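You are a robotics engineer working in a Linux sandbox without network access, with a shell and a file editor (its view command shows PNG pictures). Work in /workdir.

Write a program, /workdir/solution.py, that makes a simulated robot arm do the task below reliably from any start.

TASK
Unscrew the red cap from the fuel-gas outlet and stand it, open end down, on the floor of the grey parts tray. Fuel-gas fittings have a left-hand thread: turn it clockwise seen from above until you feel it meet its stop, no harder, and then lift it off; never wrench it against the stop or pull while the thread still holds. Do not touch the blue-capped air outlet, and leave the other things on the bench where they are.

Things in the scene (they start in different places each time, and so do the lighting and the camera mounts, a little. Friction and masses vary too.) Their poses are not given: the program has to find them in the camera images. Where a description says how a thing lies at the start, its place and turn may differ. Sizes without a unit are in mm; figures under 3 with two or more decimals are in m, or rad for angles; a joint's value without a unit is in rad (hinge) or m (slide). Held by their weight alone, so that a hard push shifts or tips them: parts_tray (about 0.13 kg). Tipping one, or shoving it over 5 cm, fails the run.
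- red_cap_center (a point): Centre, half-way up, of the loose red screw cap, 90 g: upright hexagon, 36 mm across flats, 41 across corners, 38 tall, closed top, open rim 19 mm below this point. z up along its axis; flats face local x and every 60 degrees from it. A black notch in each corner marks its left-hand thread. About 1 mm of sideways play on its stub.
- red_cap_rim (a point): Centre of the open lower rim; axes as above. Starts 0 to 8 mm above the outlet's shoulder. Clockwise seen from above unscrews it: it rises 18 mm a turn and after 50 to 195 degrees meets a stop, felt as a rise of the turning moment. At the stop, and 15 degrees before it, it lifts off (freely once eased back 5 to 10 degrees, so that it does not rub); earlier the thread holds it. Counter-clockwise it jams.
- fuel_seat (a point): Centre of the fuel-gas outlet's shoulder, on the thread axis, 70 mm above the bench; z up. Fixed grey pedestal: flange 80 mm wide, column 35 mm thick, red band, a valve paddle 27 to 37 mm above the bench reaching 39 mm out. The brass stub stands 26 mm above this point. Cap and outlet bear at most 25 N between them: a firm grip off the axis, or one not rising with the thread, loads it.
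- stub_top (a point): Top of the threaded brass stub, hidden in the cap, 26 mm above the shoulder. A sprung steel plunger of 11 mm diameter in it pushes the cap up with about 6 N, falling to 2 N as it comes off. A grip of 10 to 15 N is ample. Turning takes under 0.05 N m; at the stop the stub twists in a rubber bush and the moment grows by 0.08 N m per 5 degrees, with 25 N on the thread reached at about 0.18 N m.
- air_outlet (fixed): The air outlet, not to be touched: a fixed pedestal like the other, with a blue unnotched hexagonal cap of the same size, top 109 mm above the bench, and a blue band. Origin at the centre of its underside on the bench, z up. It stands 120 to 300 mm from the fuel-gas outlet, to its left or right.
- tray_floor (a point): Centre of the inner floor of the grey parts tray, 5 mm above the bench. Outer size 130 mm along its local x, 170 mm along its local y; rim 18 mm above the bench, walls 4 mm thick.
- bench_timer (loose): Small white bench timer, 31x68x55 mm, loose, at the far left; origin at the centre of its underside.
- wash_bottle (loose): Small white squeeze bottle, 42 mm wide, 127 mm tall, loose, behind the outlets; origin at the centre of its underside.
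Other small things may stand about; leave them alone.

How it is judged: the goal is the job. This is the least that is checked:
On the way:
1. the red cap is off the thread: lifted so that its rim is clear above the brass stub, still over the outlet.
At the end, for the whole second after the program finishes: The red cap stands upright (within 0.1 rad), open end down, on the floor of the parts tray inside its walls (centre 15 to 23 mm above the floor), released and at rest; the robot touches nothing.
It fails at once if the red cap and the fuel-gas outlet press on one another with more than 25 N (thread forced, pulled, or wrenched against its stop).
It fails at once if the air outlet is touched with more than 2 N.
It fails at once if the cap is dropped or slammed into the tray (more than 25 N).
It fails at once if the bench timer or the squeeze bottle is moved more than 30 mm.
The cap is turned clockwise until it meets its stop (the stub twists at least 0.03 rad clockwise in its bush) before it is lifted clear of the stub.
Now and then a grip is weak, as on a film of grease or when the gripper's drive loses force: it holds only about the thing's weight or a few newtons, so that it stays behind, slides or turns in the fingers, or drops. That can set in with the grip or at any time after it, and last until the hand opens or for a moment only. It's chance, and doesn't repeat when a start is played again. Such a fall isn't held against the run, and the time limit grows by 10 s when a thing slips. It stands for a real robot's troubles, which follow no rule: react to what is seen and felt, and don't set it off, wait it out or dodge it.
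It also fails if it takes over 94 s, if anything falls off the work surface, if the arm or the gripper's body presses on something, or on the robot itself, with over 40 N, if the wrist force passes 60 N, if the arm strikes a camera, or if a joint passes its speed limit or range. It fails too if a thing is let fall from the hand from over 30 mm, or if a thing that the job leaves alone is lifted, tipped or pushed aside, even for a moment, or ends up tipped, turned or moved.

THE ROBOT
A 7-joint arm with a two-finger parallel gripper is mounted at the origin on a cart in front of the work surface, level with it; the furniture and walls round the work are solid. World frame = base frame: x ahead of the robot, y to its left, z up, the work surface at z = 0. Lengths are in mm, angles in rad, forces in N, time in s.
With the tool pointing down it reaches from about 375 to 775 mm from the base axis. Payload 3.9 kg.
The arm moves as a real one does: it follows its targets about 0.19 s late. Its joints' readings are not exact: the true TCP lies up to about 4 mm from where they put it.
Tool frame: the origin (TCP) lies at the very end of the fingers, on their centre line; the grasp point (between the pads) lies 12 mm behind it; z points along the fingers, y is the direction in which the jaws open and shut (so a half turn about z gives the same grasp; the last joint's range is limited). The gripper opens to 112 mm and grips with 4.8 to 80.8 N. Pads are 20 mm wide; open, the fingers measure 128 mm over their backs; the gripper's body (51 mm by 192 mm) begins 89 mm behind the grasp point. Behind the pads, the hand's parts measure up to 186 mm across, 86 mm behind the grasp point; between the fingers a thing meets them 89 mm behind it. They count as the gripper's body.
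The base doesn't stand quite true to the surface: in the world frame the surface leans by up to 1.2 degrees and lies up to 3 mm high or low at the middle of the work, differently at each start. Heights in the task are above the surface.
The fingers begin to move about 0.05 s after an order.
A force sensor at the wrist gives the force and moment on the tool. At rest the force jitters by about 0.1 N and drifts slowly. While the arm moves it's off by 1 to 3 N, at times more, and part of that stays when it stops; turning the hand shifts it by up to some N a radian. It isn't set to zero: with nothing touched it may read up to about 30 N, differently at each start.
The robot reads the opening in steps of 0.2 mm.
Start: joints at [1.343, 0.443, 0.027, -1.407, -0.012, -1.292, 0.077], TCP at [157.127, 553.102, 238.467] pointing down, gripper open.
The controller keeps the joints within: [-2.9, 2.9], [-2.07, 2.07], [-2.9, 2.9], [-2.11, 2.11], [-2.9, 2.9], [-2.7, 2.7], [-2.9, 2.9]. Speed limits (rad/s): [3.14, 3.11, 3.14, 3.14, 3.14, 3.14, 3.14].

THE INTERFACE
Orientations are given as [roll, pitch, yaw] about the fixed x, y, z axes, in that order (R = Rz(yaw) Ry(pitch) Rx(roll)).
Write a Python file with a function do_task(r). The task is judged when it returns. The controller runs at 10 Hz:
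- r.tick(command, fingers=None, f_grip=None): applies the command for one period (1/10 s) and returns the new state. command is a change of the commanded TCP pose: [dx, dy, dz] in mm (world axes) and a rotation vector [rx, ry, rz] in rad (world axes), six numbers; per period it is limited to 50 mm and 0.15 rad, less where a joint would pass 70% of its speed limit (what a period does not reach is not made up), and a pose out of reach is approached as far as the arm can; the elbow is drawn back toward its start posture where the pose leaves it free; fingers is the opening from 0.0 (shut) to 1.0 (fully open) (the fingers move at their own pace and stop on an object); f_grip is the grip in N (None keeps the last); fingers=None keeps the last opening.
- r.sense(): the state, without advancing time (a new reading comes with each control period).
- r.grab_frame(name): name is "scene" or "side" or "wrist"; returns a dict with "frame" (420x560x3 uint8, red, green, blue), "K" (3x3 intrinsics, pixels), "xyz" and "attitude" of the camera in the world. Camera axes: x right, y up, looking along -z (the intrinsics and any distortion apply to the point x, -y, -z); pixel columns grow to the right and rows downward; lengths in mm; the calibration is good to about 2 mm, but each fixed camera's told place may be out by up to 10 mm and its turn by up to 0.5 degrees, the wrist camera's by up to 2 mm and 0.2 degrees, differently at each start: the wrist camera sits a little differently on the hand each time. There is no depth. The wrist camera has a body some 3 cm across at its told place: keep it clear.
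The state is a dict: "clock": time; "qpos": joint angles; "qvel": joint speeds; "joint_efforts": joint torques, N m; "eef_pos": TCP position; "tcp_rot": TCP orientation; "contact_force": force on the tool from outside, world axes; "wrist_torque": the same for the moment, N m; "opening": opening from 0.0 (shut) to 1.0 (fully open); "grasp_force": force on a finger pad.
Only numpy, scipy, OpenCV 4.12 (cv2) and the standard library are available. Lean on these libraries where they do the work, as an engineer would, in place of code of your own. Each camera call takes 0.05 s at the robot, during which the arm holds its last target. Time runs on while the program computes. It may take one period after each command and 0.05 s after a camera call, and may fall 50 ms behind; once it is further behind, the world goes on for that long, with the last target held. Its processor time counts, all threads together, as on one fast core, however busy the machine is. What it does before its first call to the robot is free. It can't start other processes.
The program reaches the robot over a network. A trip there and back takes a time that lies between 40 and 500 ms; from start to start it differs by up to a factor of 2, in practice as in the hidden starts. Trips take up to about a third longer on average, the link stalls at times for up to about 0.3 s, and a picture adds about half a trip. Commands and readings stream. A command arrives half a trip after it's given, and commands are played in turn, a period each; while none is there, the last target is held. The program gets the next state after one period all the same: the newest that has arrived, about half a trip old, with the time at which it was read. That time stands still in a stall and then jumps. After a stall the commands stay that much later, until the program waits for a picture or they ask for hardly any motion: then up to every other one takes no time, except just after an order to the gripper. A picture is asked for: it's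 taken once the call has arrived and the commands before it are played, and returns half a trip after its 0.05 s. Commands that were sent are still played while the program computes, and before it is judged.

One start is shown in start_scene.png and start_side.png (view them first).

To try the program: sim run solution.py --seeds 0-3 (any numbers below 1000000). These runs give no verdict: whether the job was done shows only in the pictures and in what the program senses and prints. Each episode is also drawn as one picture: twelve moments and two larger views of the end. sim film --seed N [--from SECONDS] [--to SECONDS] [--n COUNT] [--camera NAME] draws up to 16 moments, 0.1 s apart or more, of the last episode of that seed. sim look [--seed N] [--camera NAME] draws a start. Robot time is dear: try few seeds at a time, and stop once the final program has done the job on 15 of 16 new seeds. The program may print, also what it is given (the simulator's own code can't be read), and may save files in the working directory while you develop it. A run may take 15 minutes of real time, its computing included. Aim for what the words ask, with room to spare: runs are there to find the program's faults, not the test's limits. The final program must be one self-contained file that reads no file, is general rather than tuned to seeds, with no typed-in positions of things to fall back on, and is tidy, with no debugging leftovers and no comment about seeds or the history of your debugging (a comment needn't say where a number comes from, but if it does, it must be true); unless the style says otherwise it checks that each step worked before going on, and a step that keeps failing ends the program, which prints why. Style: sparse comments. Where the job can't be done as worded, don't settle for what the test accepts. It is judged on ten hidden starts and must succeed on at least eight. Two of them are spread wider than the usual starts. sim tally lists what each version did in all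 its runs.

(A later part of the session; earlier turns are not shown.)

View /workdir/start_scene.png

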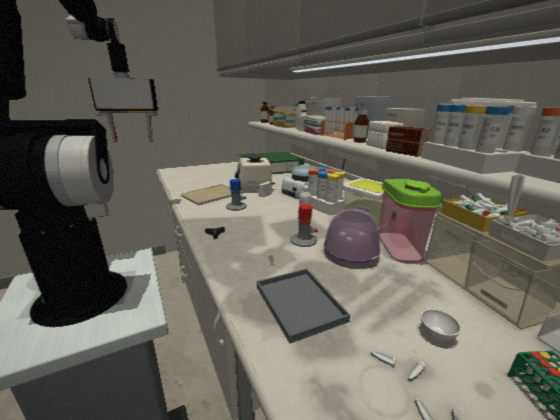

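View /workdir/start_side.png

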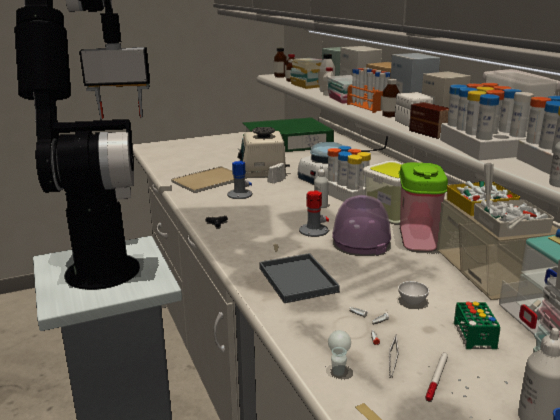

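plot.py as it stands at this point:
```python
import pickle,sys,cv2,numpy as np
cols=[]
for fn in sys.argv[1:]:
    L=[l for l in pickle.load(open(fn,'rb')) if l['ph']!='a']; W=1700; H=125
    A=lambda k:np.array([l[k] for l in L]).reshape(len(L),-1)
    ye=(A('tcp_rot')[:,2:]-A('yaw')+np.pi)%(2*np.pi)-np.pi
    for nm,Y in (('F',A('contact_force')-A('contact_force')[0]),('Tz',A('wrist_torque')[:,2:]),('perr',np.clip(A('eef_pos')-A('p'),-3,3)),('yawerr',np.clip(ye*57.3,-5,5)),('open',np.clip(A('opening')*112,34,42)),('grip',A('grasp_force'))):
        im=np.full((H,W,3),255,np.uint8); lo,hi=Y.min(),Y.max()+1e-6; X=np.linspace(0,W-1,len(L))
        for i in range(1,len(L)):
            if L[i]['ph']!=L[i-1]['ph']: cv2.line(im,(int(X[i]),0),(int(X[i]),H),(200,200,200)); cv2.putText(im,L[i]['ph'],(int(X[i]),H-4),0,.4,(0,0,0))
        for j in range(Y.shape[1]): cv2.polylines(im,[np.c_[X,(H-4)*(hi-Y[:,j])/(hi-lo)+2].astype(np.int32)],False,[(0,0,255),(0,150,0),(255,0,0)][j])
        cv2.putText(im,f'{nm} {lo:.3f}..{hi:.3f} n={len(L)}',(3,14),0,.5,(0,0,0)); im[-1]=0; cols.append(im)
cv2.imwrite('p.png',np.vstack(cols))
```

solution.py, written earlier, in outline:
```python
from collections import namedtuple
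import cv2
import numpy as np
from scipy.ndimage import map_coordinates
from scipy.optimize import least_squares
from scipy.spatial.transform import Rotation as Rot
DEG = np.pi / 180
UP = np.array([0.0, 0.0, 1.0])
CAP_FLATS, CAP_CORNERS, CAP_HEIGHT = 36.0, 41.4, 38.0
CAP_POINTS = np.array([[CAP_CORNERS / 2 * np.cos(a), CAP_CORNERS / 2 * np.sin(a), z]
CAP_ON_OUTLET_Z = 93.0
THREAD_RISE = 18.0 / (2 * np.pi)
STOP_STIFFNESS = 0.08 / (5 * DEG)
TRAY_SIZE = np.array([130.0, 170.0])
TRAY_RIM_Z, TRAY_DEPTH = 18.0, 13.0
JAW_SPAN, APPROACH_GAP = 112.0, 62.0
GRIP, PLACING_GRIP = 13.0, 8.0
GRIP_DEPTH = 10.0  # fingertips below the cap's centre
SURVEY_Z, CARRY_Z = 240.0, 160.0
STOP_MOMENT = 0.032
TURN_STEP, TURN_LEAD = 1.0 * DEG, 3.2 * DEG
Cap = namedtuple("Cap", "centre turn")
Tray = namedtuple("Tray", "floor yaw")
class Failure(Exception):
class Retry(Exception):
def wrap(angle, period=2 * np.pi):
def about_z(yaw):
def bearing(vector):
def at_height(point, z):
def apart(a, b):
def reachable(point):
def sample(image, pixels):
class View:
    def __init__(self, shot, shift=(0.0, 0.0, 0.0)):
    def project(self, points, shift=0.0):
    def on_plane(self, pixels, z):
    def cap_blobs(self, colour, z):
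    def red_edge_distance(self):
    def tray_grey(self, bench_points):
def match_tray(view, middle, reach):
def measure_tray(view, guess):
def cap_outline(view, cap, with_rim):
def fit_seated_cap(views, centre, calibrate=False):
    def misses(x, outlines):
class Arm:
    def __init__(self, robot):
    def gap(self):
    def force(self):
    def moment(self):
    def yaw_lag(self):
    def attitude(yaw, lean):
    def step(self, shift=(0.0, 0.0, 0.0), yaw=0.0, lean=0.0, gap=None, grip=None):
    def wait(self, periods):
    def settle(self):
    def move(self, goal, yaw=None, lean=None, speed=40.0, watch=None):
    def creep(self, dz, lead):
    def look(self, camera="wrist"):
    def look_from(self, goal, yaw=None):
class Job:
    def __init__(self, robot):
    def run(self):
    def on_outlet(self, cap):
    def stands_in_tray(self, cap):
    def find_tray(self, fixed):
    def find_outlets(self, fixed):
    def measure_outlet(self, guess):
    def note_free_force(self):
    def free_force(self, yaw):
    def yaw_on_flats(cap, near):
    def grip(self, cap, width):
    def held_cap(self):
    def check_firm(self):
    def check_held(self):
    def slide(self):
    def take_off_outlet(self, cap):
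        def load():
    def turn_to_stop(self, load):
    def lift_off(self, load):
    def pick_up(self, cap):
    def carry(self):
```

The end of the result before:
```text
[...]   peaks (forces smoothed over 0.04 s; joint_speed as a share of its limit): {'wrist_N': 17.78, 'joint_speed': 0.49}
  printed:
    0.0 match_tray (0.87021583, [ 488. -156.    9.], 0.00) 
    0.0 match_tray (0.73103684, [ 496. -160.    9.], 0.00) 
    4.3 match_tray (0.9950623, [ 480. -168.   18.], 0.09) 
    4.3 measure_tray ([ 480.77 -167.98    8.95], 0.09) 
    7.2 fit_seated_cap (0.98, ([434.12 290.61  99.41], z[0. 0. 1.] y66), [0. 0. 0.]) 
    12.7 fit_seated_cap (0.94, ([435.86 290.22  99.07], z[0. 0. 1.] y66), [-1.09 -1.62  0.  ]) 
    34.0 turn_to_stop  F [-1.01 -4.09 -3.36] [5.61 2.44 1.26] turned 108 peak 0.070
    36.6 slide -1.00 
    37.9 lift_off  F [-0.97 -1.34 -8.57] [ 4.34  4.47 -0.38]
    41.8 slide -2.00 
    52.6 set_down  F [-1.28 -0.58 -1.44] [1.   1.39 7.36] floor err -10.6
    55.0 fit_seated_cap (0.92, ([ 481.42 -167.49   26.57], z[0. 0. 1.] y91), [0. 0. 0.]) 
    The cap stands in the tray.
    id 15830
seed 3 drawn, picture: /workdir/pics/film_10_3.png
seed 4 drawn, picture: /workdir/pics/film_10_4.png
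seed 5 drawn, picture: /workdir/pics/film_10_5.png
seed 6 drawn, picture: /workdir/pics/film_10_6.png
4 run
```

```bash
cd /workdir; python3 plot.py d/l_13030.pk d/l_15830.pk; python3 -c "
from solution import *
import pickle
D=pickle.load(open('d/b_14241.pk','rb'))
r=[]
for f in D[:3]:
  red, green, blue = cv2.split(np.log(cv2.GaussianBlur(f['frame'].astype(np.float32), (0, 0), 0.8) + 5))
  c=blue-(red+green)/2;t=green-red
  r.append(np.vstack([f['frame'][...,::-1]]+[np.clip((x-np.median(x))*700+100,0,255).astype(np.uint8)[...,None].repeat(3,2) for x in (c,t)]))
D=pickle.load(open('d/b_15830.pk','rb'))
cv2.imwrite('m.png',np.vstack([np.hstack(r),np.hstack([f['frame'][...,::-1] for f in D[-3:]])]))
"
```

View /workdir/p.png

View /workdir/m.png

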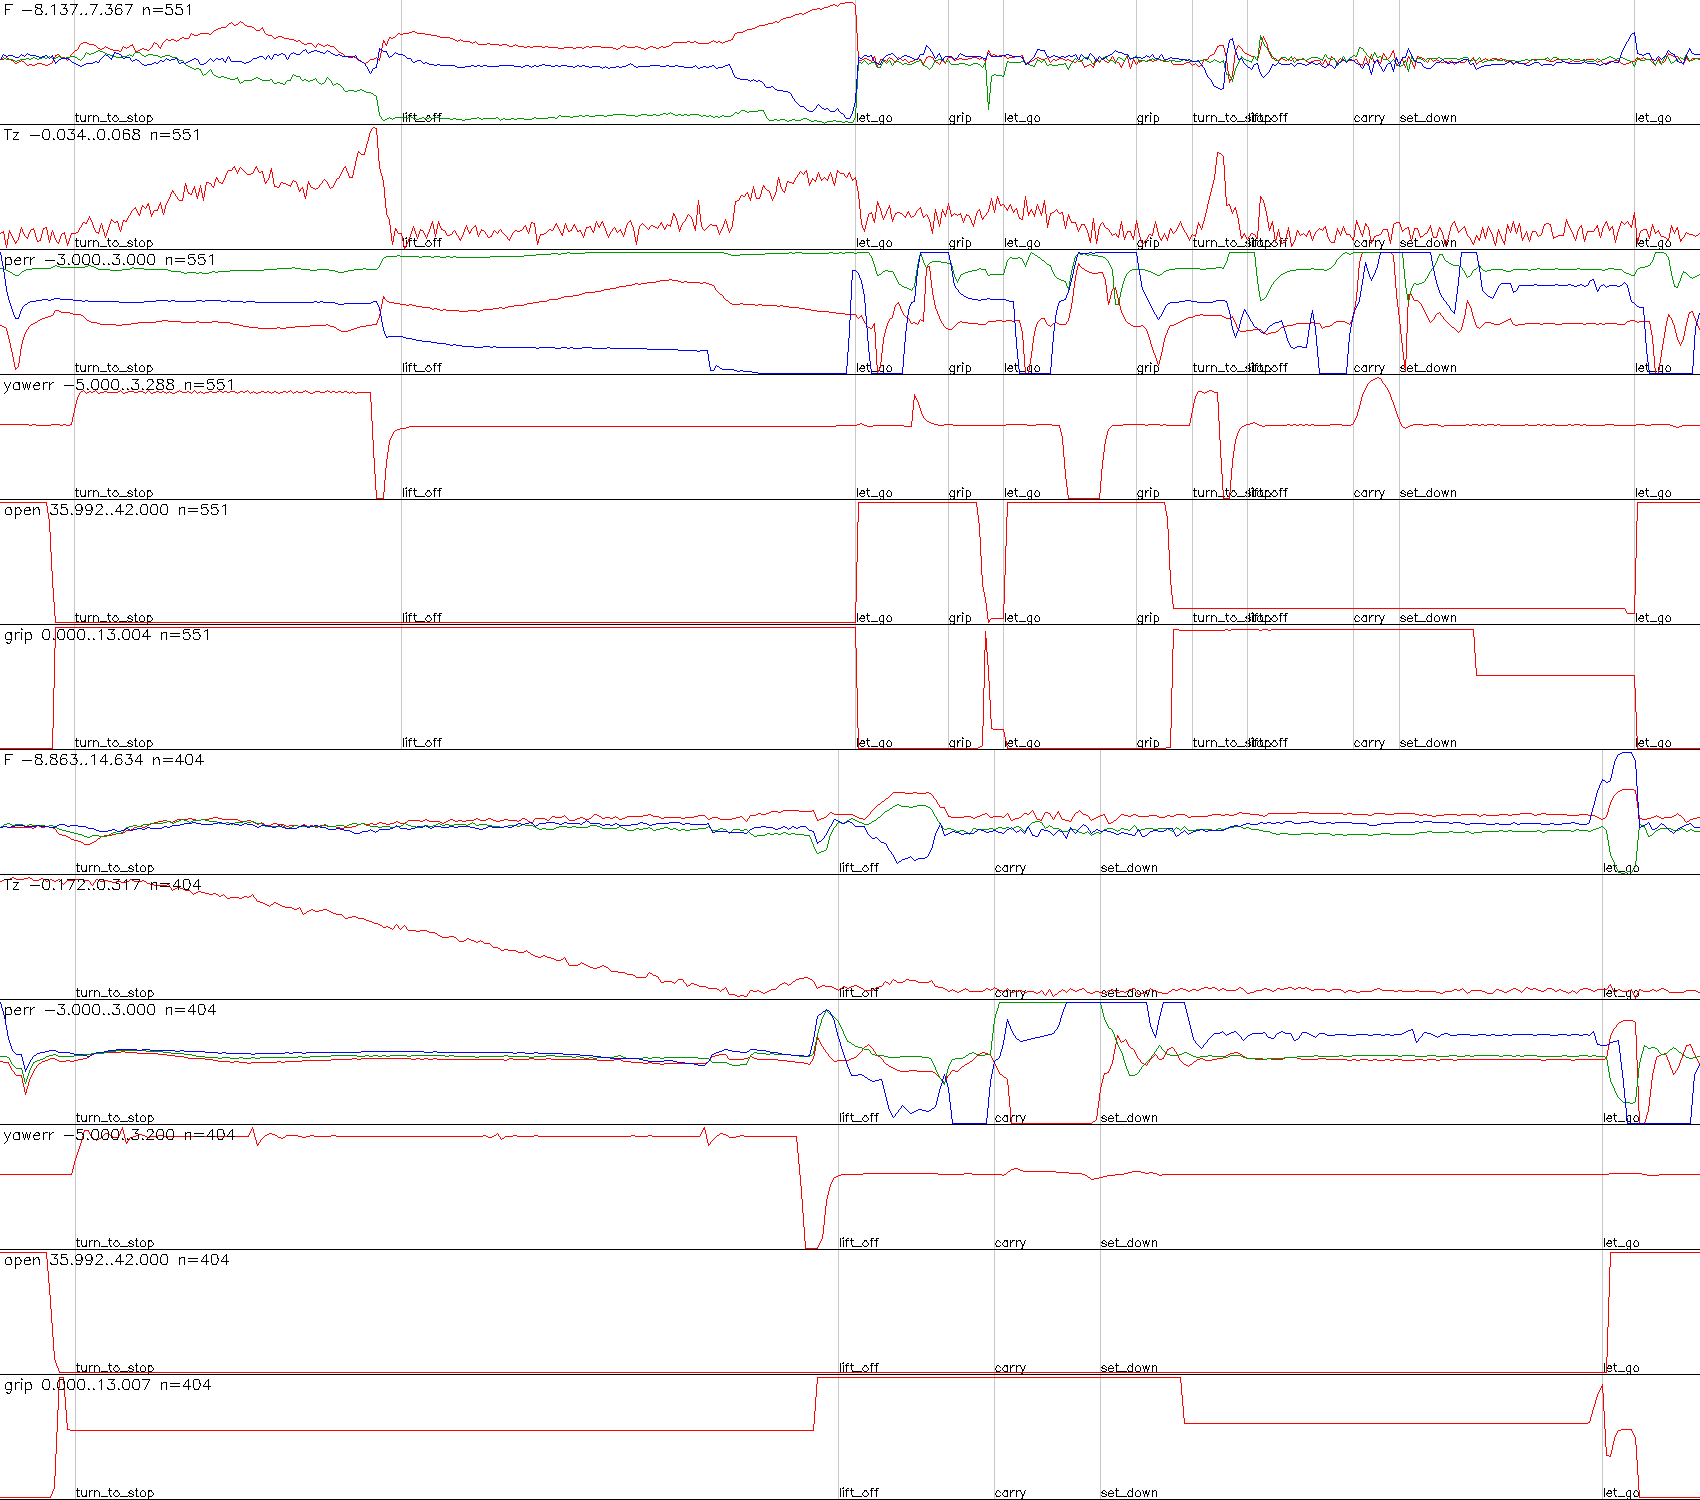

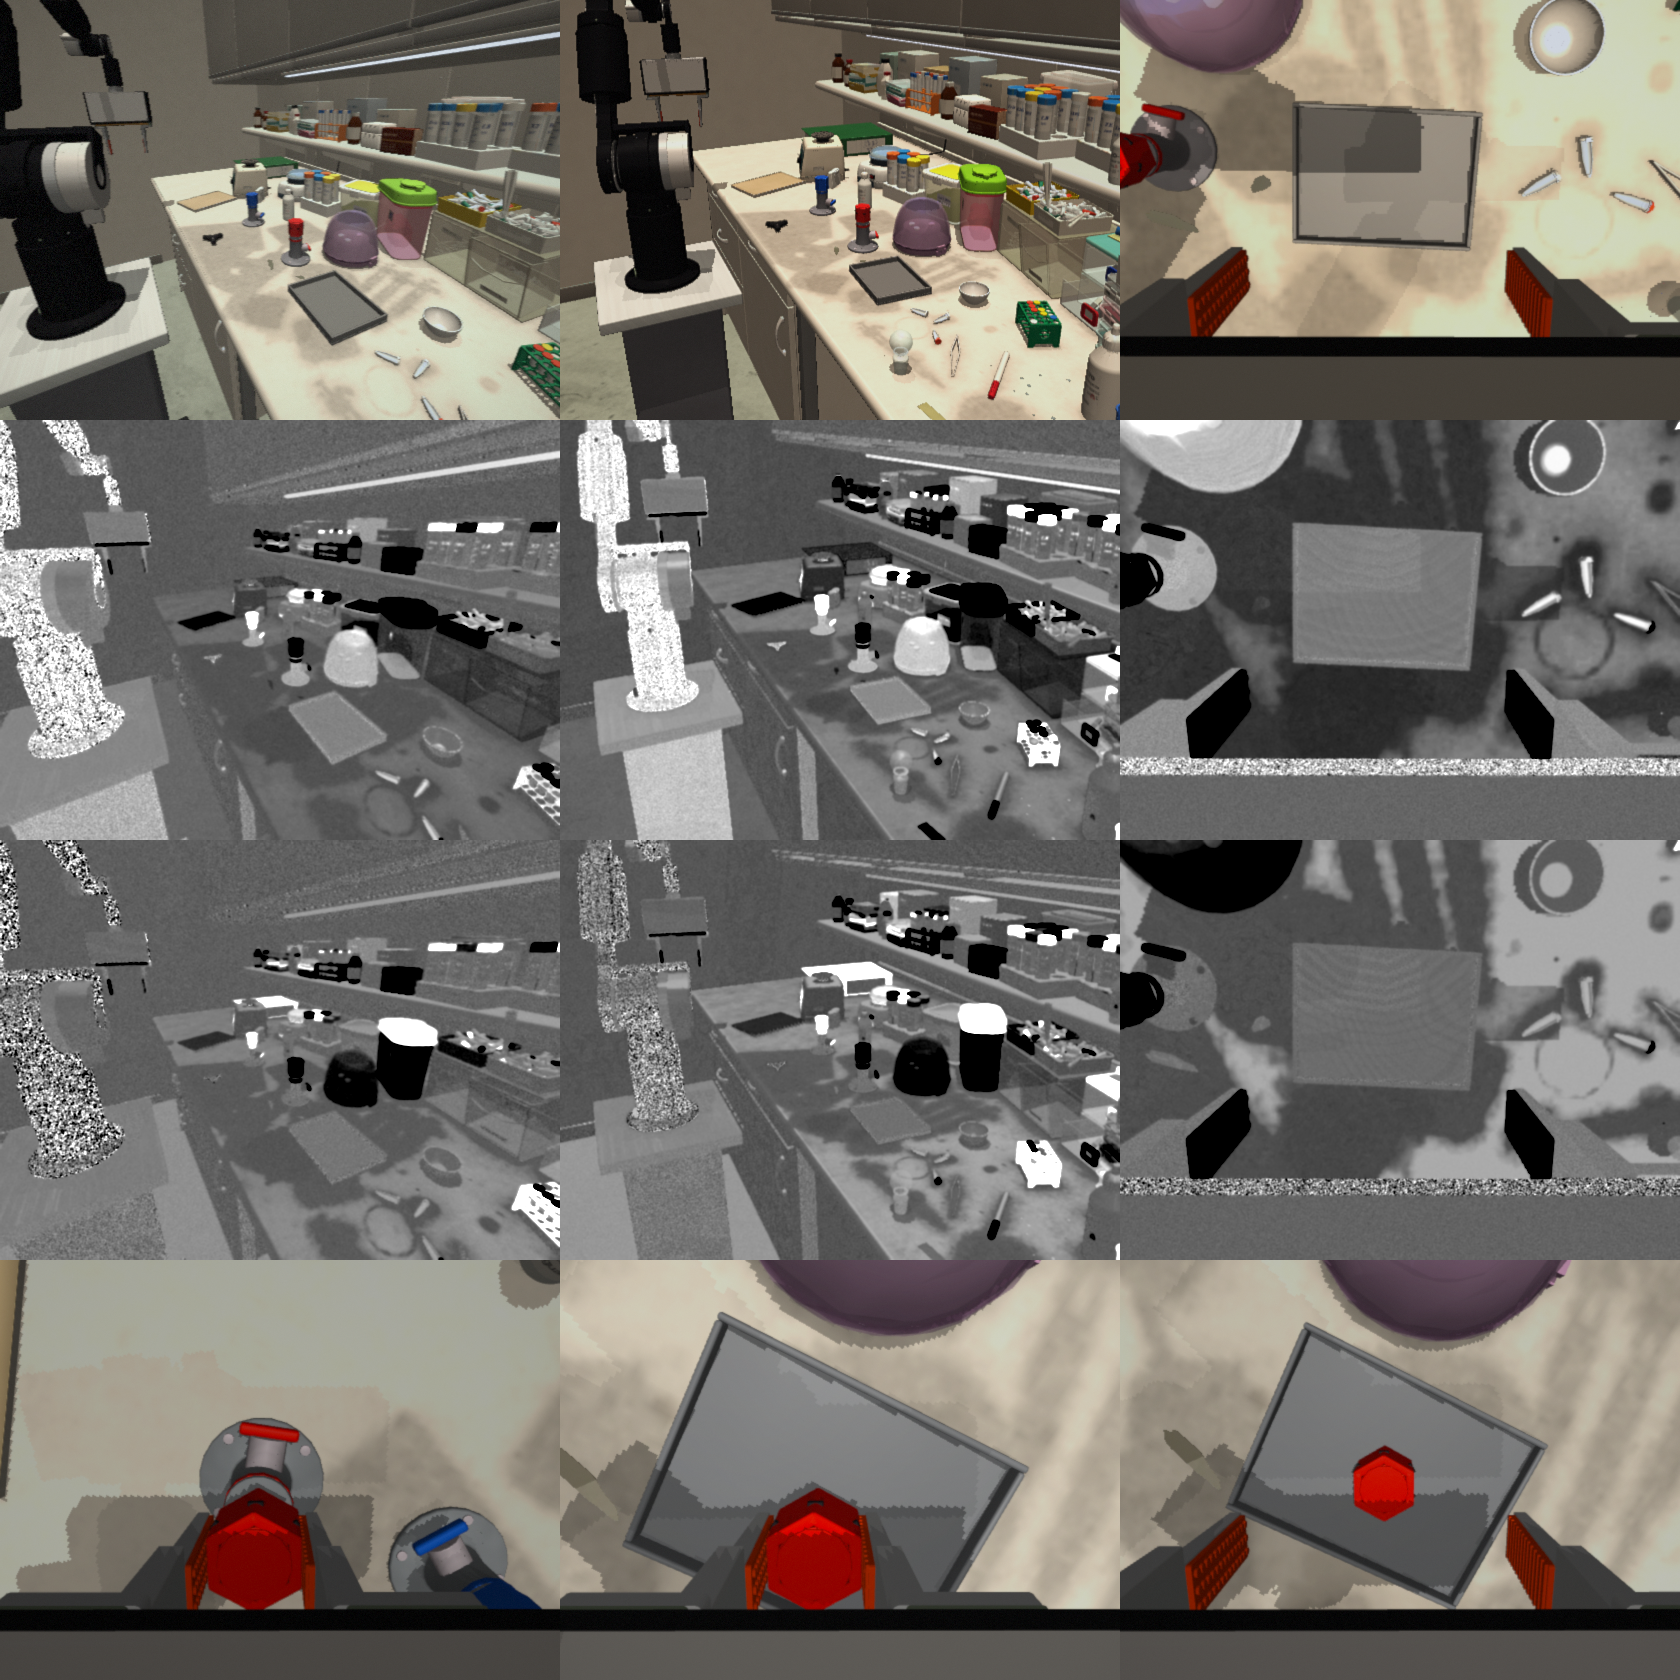

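```bash
cd /workdir; cat > t3.py <<'E'
import pickle,glob,numpy as np,cv2
R=[]
for fn in sorted(glob.glob('d/l_*')):
    L=pickle.load(open(fn,'rb'))[70:]
    if len(L)<100: continue
    y=np.array([l['tcp_rot'][2] for l in L]); row=[]
    for key,j in (('wrist_torque',2),('contact_force',0),('contact_force',1),('contact_force',2)):
        v=np.array([l[key][j] for l in L]); im=np.full((280,450,3),255,np.uint8)
        lo,hi=np.percentile(v,[0,100] if key[0]=='w' else [3,97])
        for l,a,b in zip(L,y,v): cv2.circle(im,(int(190+a*100),int(275-270*(b-lo)/(hi-lo))),1,(255,0,0) if l['ph'] in('a','free') else (0,0,255) if l['ph'][:4]=='turn' else (170,170,170),-1)
        cv2.putText(im,f'{fn} {key[:5]}{j} {lo:.2f} {hi:.2f}',(2,12),0,.45,(0,0,0)); im[-1]=0; im[:,-1]=0; row.append(im)
    R.append(np.hstack(row))
cv2.imwrite('p.png',np.vstack(R))
L=pickle.load(open('d/l_15830.pk','rb'));np.set_printoptions(precision=2,suppress=True,linewidth=200)
for l in L:
    if 30.6<l['clock']<36.6: print(l['ph'],round(l['clock'],1),round(l['tcp_rot'][2]*57.3,1),l['eef_pos'],l['contact_force'],round(l['wrist_torque'][2],3),round(l['grasp_force'],1))
E
python3 t3.py
```

View /workdir/p.png

```text
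turn_to_stop 30.6 36.0 [435.71 290.45  93.61] [-2.97  8.09  1.58] -0.115 7.2
turn_to_stop 30.7 35.3 [435.71 290.46  93.61] [-2.68  8.14  1.59] -0.118 7.2
turn_to_stop 30.8 34.7 [435.7  290.42  93.59] [-2.46  8.32  1.47] -0.123 7.2
turn_to_stop 30.8 34.7 [435.7  290.42  93.59] [-2.46  8.32  1.47] -0.123 7.2
turn_to_stop 31.0 33.4 [435.77 290.43  93.8 ] [-3.34  8.77  1.68] -0.132 7.2
turn_to_stop 31.1 32.8 [436.04 290.21  94.24] [-2.99  7.95 -0.05] -0.133 7.2
turn_to_stop 31.2 32.2 [436.11 290.19  94.35] [-2.96  8.    0.15] -0.134 7.2
turn_to_stop 31.3 31.7 [436.12 290.22  94.43] [-3.31  8.4   0.26] -0.146 7.2
turn_to_stop 31.4 31.2 [436.14 290.22  94.53] [-3.24  8.2   0.17] -0.131 7.2
turn_to_stop 31.5 30.4 [435.91 290.1   94.54] [-3.28  7.46 -0.01] -0.159 7.2
turn_to_stop 31.6 29.7 [435.9  290.08  94.53] [-3.12  8.27  0.04] -0.156 7.2
turn_to_stop 31.7 29.1 [435.88 290.08  94.53] [-3.02  8.18  0.04] -0.164 7.2
turn_to_stop 31.8 28.5 [435.88 290.1   94.52] [-2.8   8.02 -0.01] -0.161 7.2
turn_to_stop 31.9 27.9 [435.96 290.11  94.56] [-3.65  8.23 -0.23] -0.164 7.2
turn_to_stop 32.0 27.3 [436.02 290.55  94.73] [-2.55  7.34  0.63] -0.142 7.2
turn_to_stop 32.1 26.6 [435.96 290.68  94.73] [-2.53  6.88  0.94] -0.146 7.2
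turn_to_stop 32.2 26.0 [435.88 290.66  94.74] [-2.21  7.07  0.9 ] -0.14 7.2
turn_to_stop 32.3 25.4 [435.9  290.64  94.76] [-2.42  7.09  1.19] -0.152 7.2
turn_to_stop 32.4 24.8 [435.88 290.62  94.74] [-2.12  7.4   1.03] -0.144 7.2
turn_to_stop 32.5 24.1 [435.88 290.65  94.74] [-1.86  7.13  0.9 ] -0.135 7.2
turn_to_stop 32.6 23.5 [435.87 290.61  94.76] [-1.76  7.4   0.62] -0.137 7.2
turn_to_stop 32.7 22.9 [435.84 290.59  94.73] [-1.91  7.23  0.78] -0.121 7.2
turn_to_stop 32.8 22.2 [435.84 290.61  94.75] [-1.65  7.7   1.19] -0.111 7.2
turn_to_stop 32.9 21.6 [435.8  290.59  94.74] [-1.54  7.19  0.56] -0.121 7.2
turn_to_stop 33.0 21.0 [435.78 290.56  94.76] [-1.62  7.33  1.09] -0.11 7.2
turn_to_stop 33.1 20.4 [435.74 290.58  94.76] [-1.65  7.2   0.73] -0.098 7.2
turn_to_stop 33.2 19.7 [435.75 290.52  94.77] [-1.8   7.17  1.13] -0.093 7.2
turn_to_stop 33.3 19.1 [435.69 290.49  94.73] [-1.86  7.11  1.1 ] -0.088 7.2
turn_to_stop 33.4 18.5 [435.65 290.5   94.77] [-1.79  7.02  0.47] -0.094 7.2
turn_to_stop 33.5 19.0 [435.92 290.64  95.51] [-1.55  5.14  0.14] -0.103 7.2
turn_to_stop 33.6 22.2 [436.96 291.59  96.72] [-3.61  3.58 -2.06] -0.133 13.0
turn_to_stop 33.7 26.0 [436.51 292.43  96.93] [-3.15  3.92 -1.28] -0.12 13.0
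turn_to_stop 33.8 28.5 [436.26 292.77  97.04] [-2.72  4.39 -0.34] -0.124 13.0
turn_to_stop 33.9 29.6 [435.99 292.59  96.93] [-1.88  7.21  1.16] -0.123 13.0
turn_to_stop 34.0 30.1 [435.78 292.46  96.47] [-2.34  8.56  2.56] -0.133 13.0
lift_off 34.1 30.2 [435.83 292.26  96.06] [-2.43  9.45  2.18] -0.142 13.0
lift_off 34.2 30.3 [435.84 291.68  95.66] [-2.34  9.3   1.78] -0.124 13.0
lift_off 34.3 30.3 [435.86 291.23  95.45] [-2.43  9.88  2.11] -0.134 13.0
lift_off 34.4 30.3 [435.92 291.13  95.4 ] [-2.4  10.22  1.98] -0.127 13.0
lift_off 34.5 30.3 [436.   291.    95.78] [-2.82  9.9   1.14] -0.122 13.0
lift_off 34.6 30.3 [436.24 290.96  96.2 ] [-3.18  9.46  1.2 ] -0.128 13.0
lift_off 34.7 30.3 [436.47 290.87  96.52] [-3.3   9.25  1.27] -0.141 13.0
lift_off 34.8 30.3 [436.63 290.84  96.8 ] [-2.5   9.23 -0.44] -0.14 13.0
lift_off 34.9 30.4 [436.42 290.63  97.04] [-1.6   9.69 -1.11] -0.14 13.0
lift_off 35.0 30.4 [436.15 290.56  97.33] [-0.81 10.06 -1.04] -0.131 13.0
lift_off 35.1 30.4 [435.92 290.53  97.68] [-0.08 10.96 -1.91] -0.124 13.0
lift_off 35.2 30.4 [435.69 290.49  97.95] [ 0.56 11.69 -2.17] -0.106 13.0
lift_off 35.3 30.4 [435.54 290.46  98.14] [ 1.1  12.11 -3.51] -0.117 13.0
lift_off 35.4 30.4 [435.42 290.44  98.44] [ 1.89 12.71 -4.39] -0.098 13.0
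lift_off 35.5 30.4 [435.32 290.45  98.95] [ 1.97 13.03 -6.02] -0.108 13.0
lift_off 35.6 30.4 [435.27 290.52  99.8 ] [ 1.89 12.6  -5.32] -0.108 13.0
lift_off 35.7 30.4 [435.29 290.52 100.44] [ 1.78 12.58 -5.1 ] -0.098 13.0
lift_off 35.8 30.4 [435.32 290.5  100.93] [ 1.76 12.45 -4.7 ] -0.103 13.0
lift_off 35.9 30.4 [435.33 290.49 101.51] [ 2.   12.7  -5.37] -0.099 13.0
lift_off 36.0 30.4 [435.29 290.49 102.16] [ 1.67 12.77 -5.01] -0.11 13.0
lift_off 36.1 30.4 [435.31 290.47 102.79] [ 1.72 12.91 -4.98] -0.109 13.0
lift_off 36.2 30.4 [435.31 290.47 103.38] [ 1.82 12.72 -4.59] -0.108 13.0
lift_off 36.3 30.4 [435.3  290.33 104.04] [ 1.48 12.06 -3.38] -0.1 13.0
lift_off 36.4 30.3 [435.21 289.92 104.85] [ 0.55 10.66 -0.31] -0.127 13.0
lift_off 36.5 30.3 [434.94 289.43 105.81] [-0.97  9.18  1.74] -0.128 13.0
```

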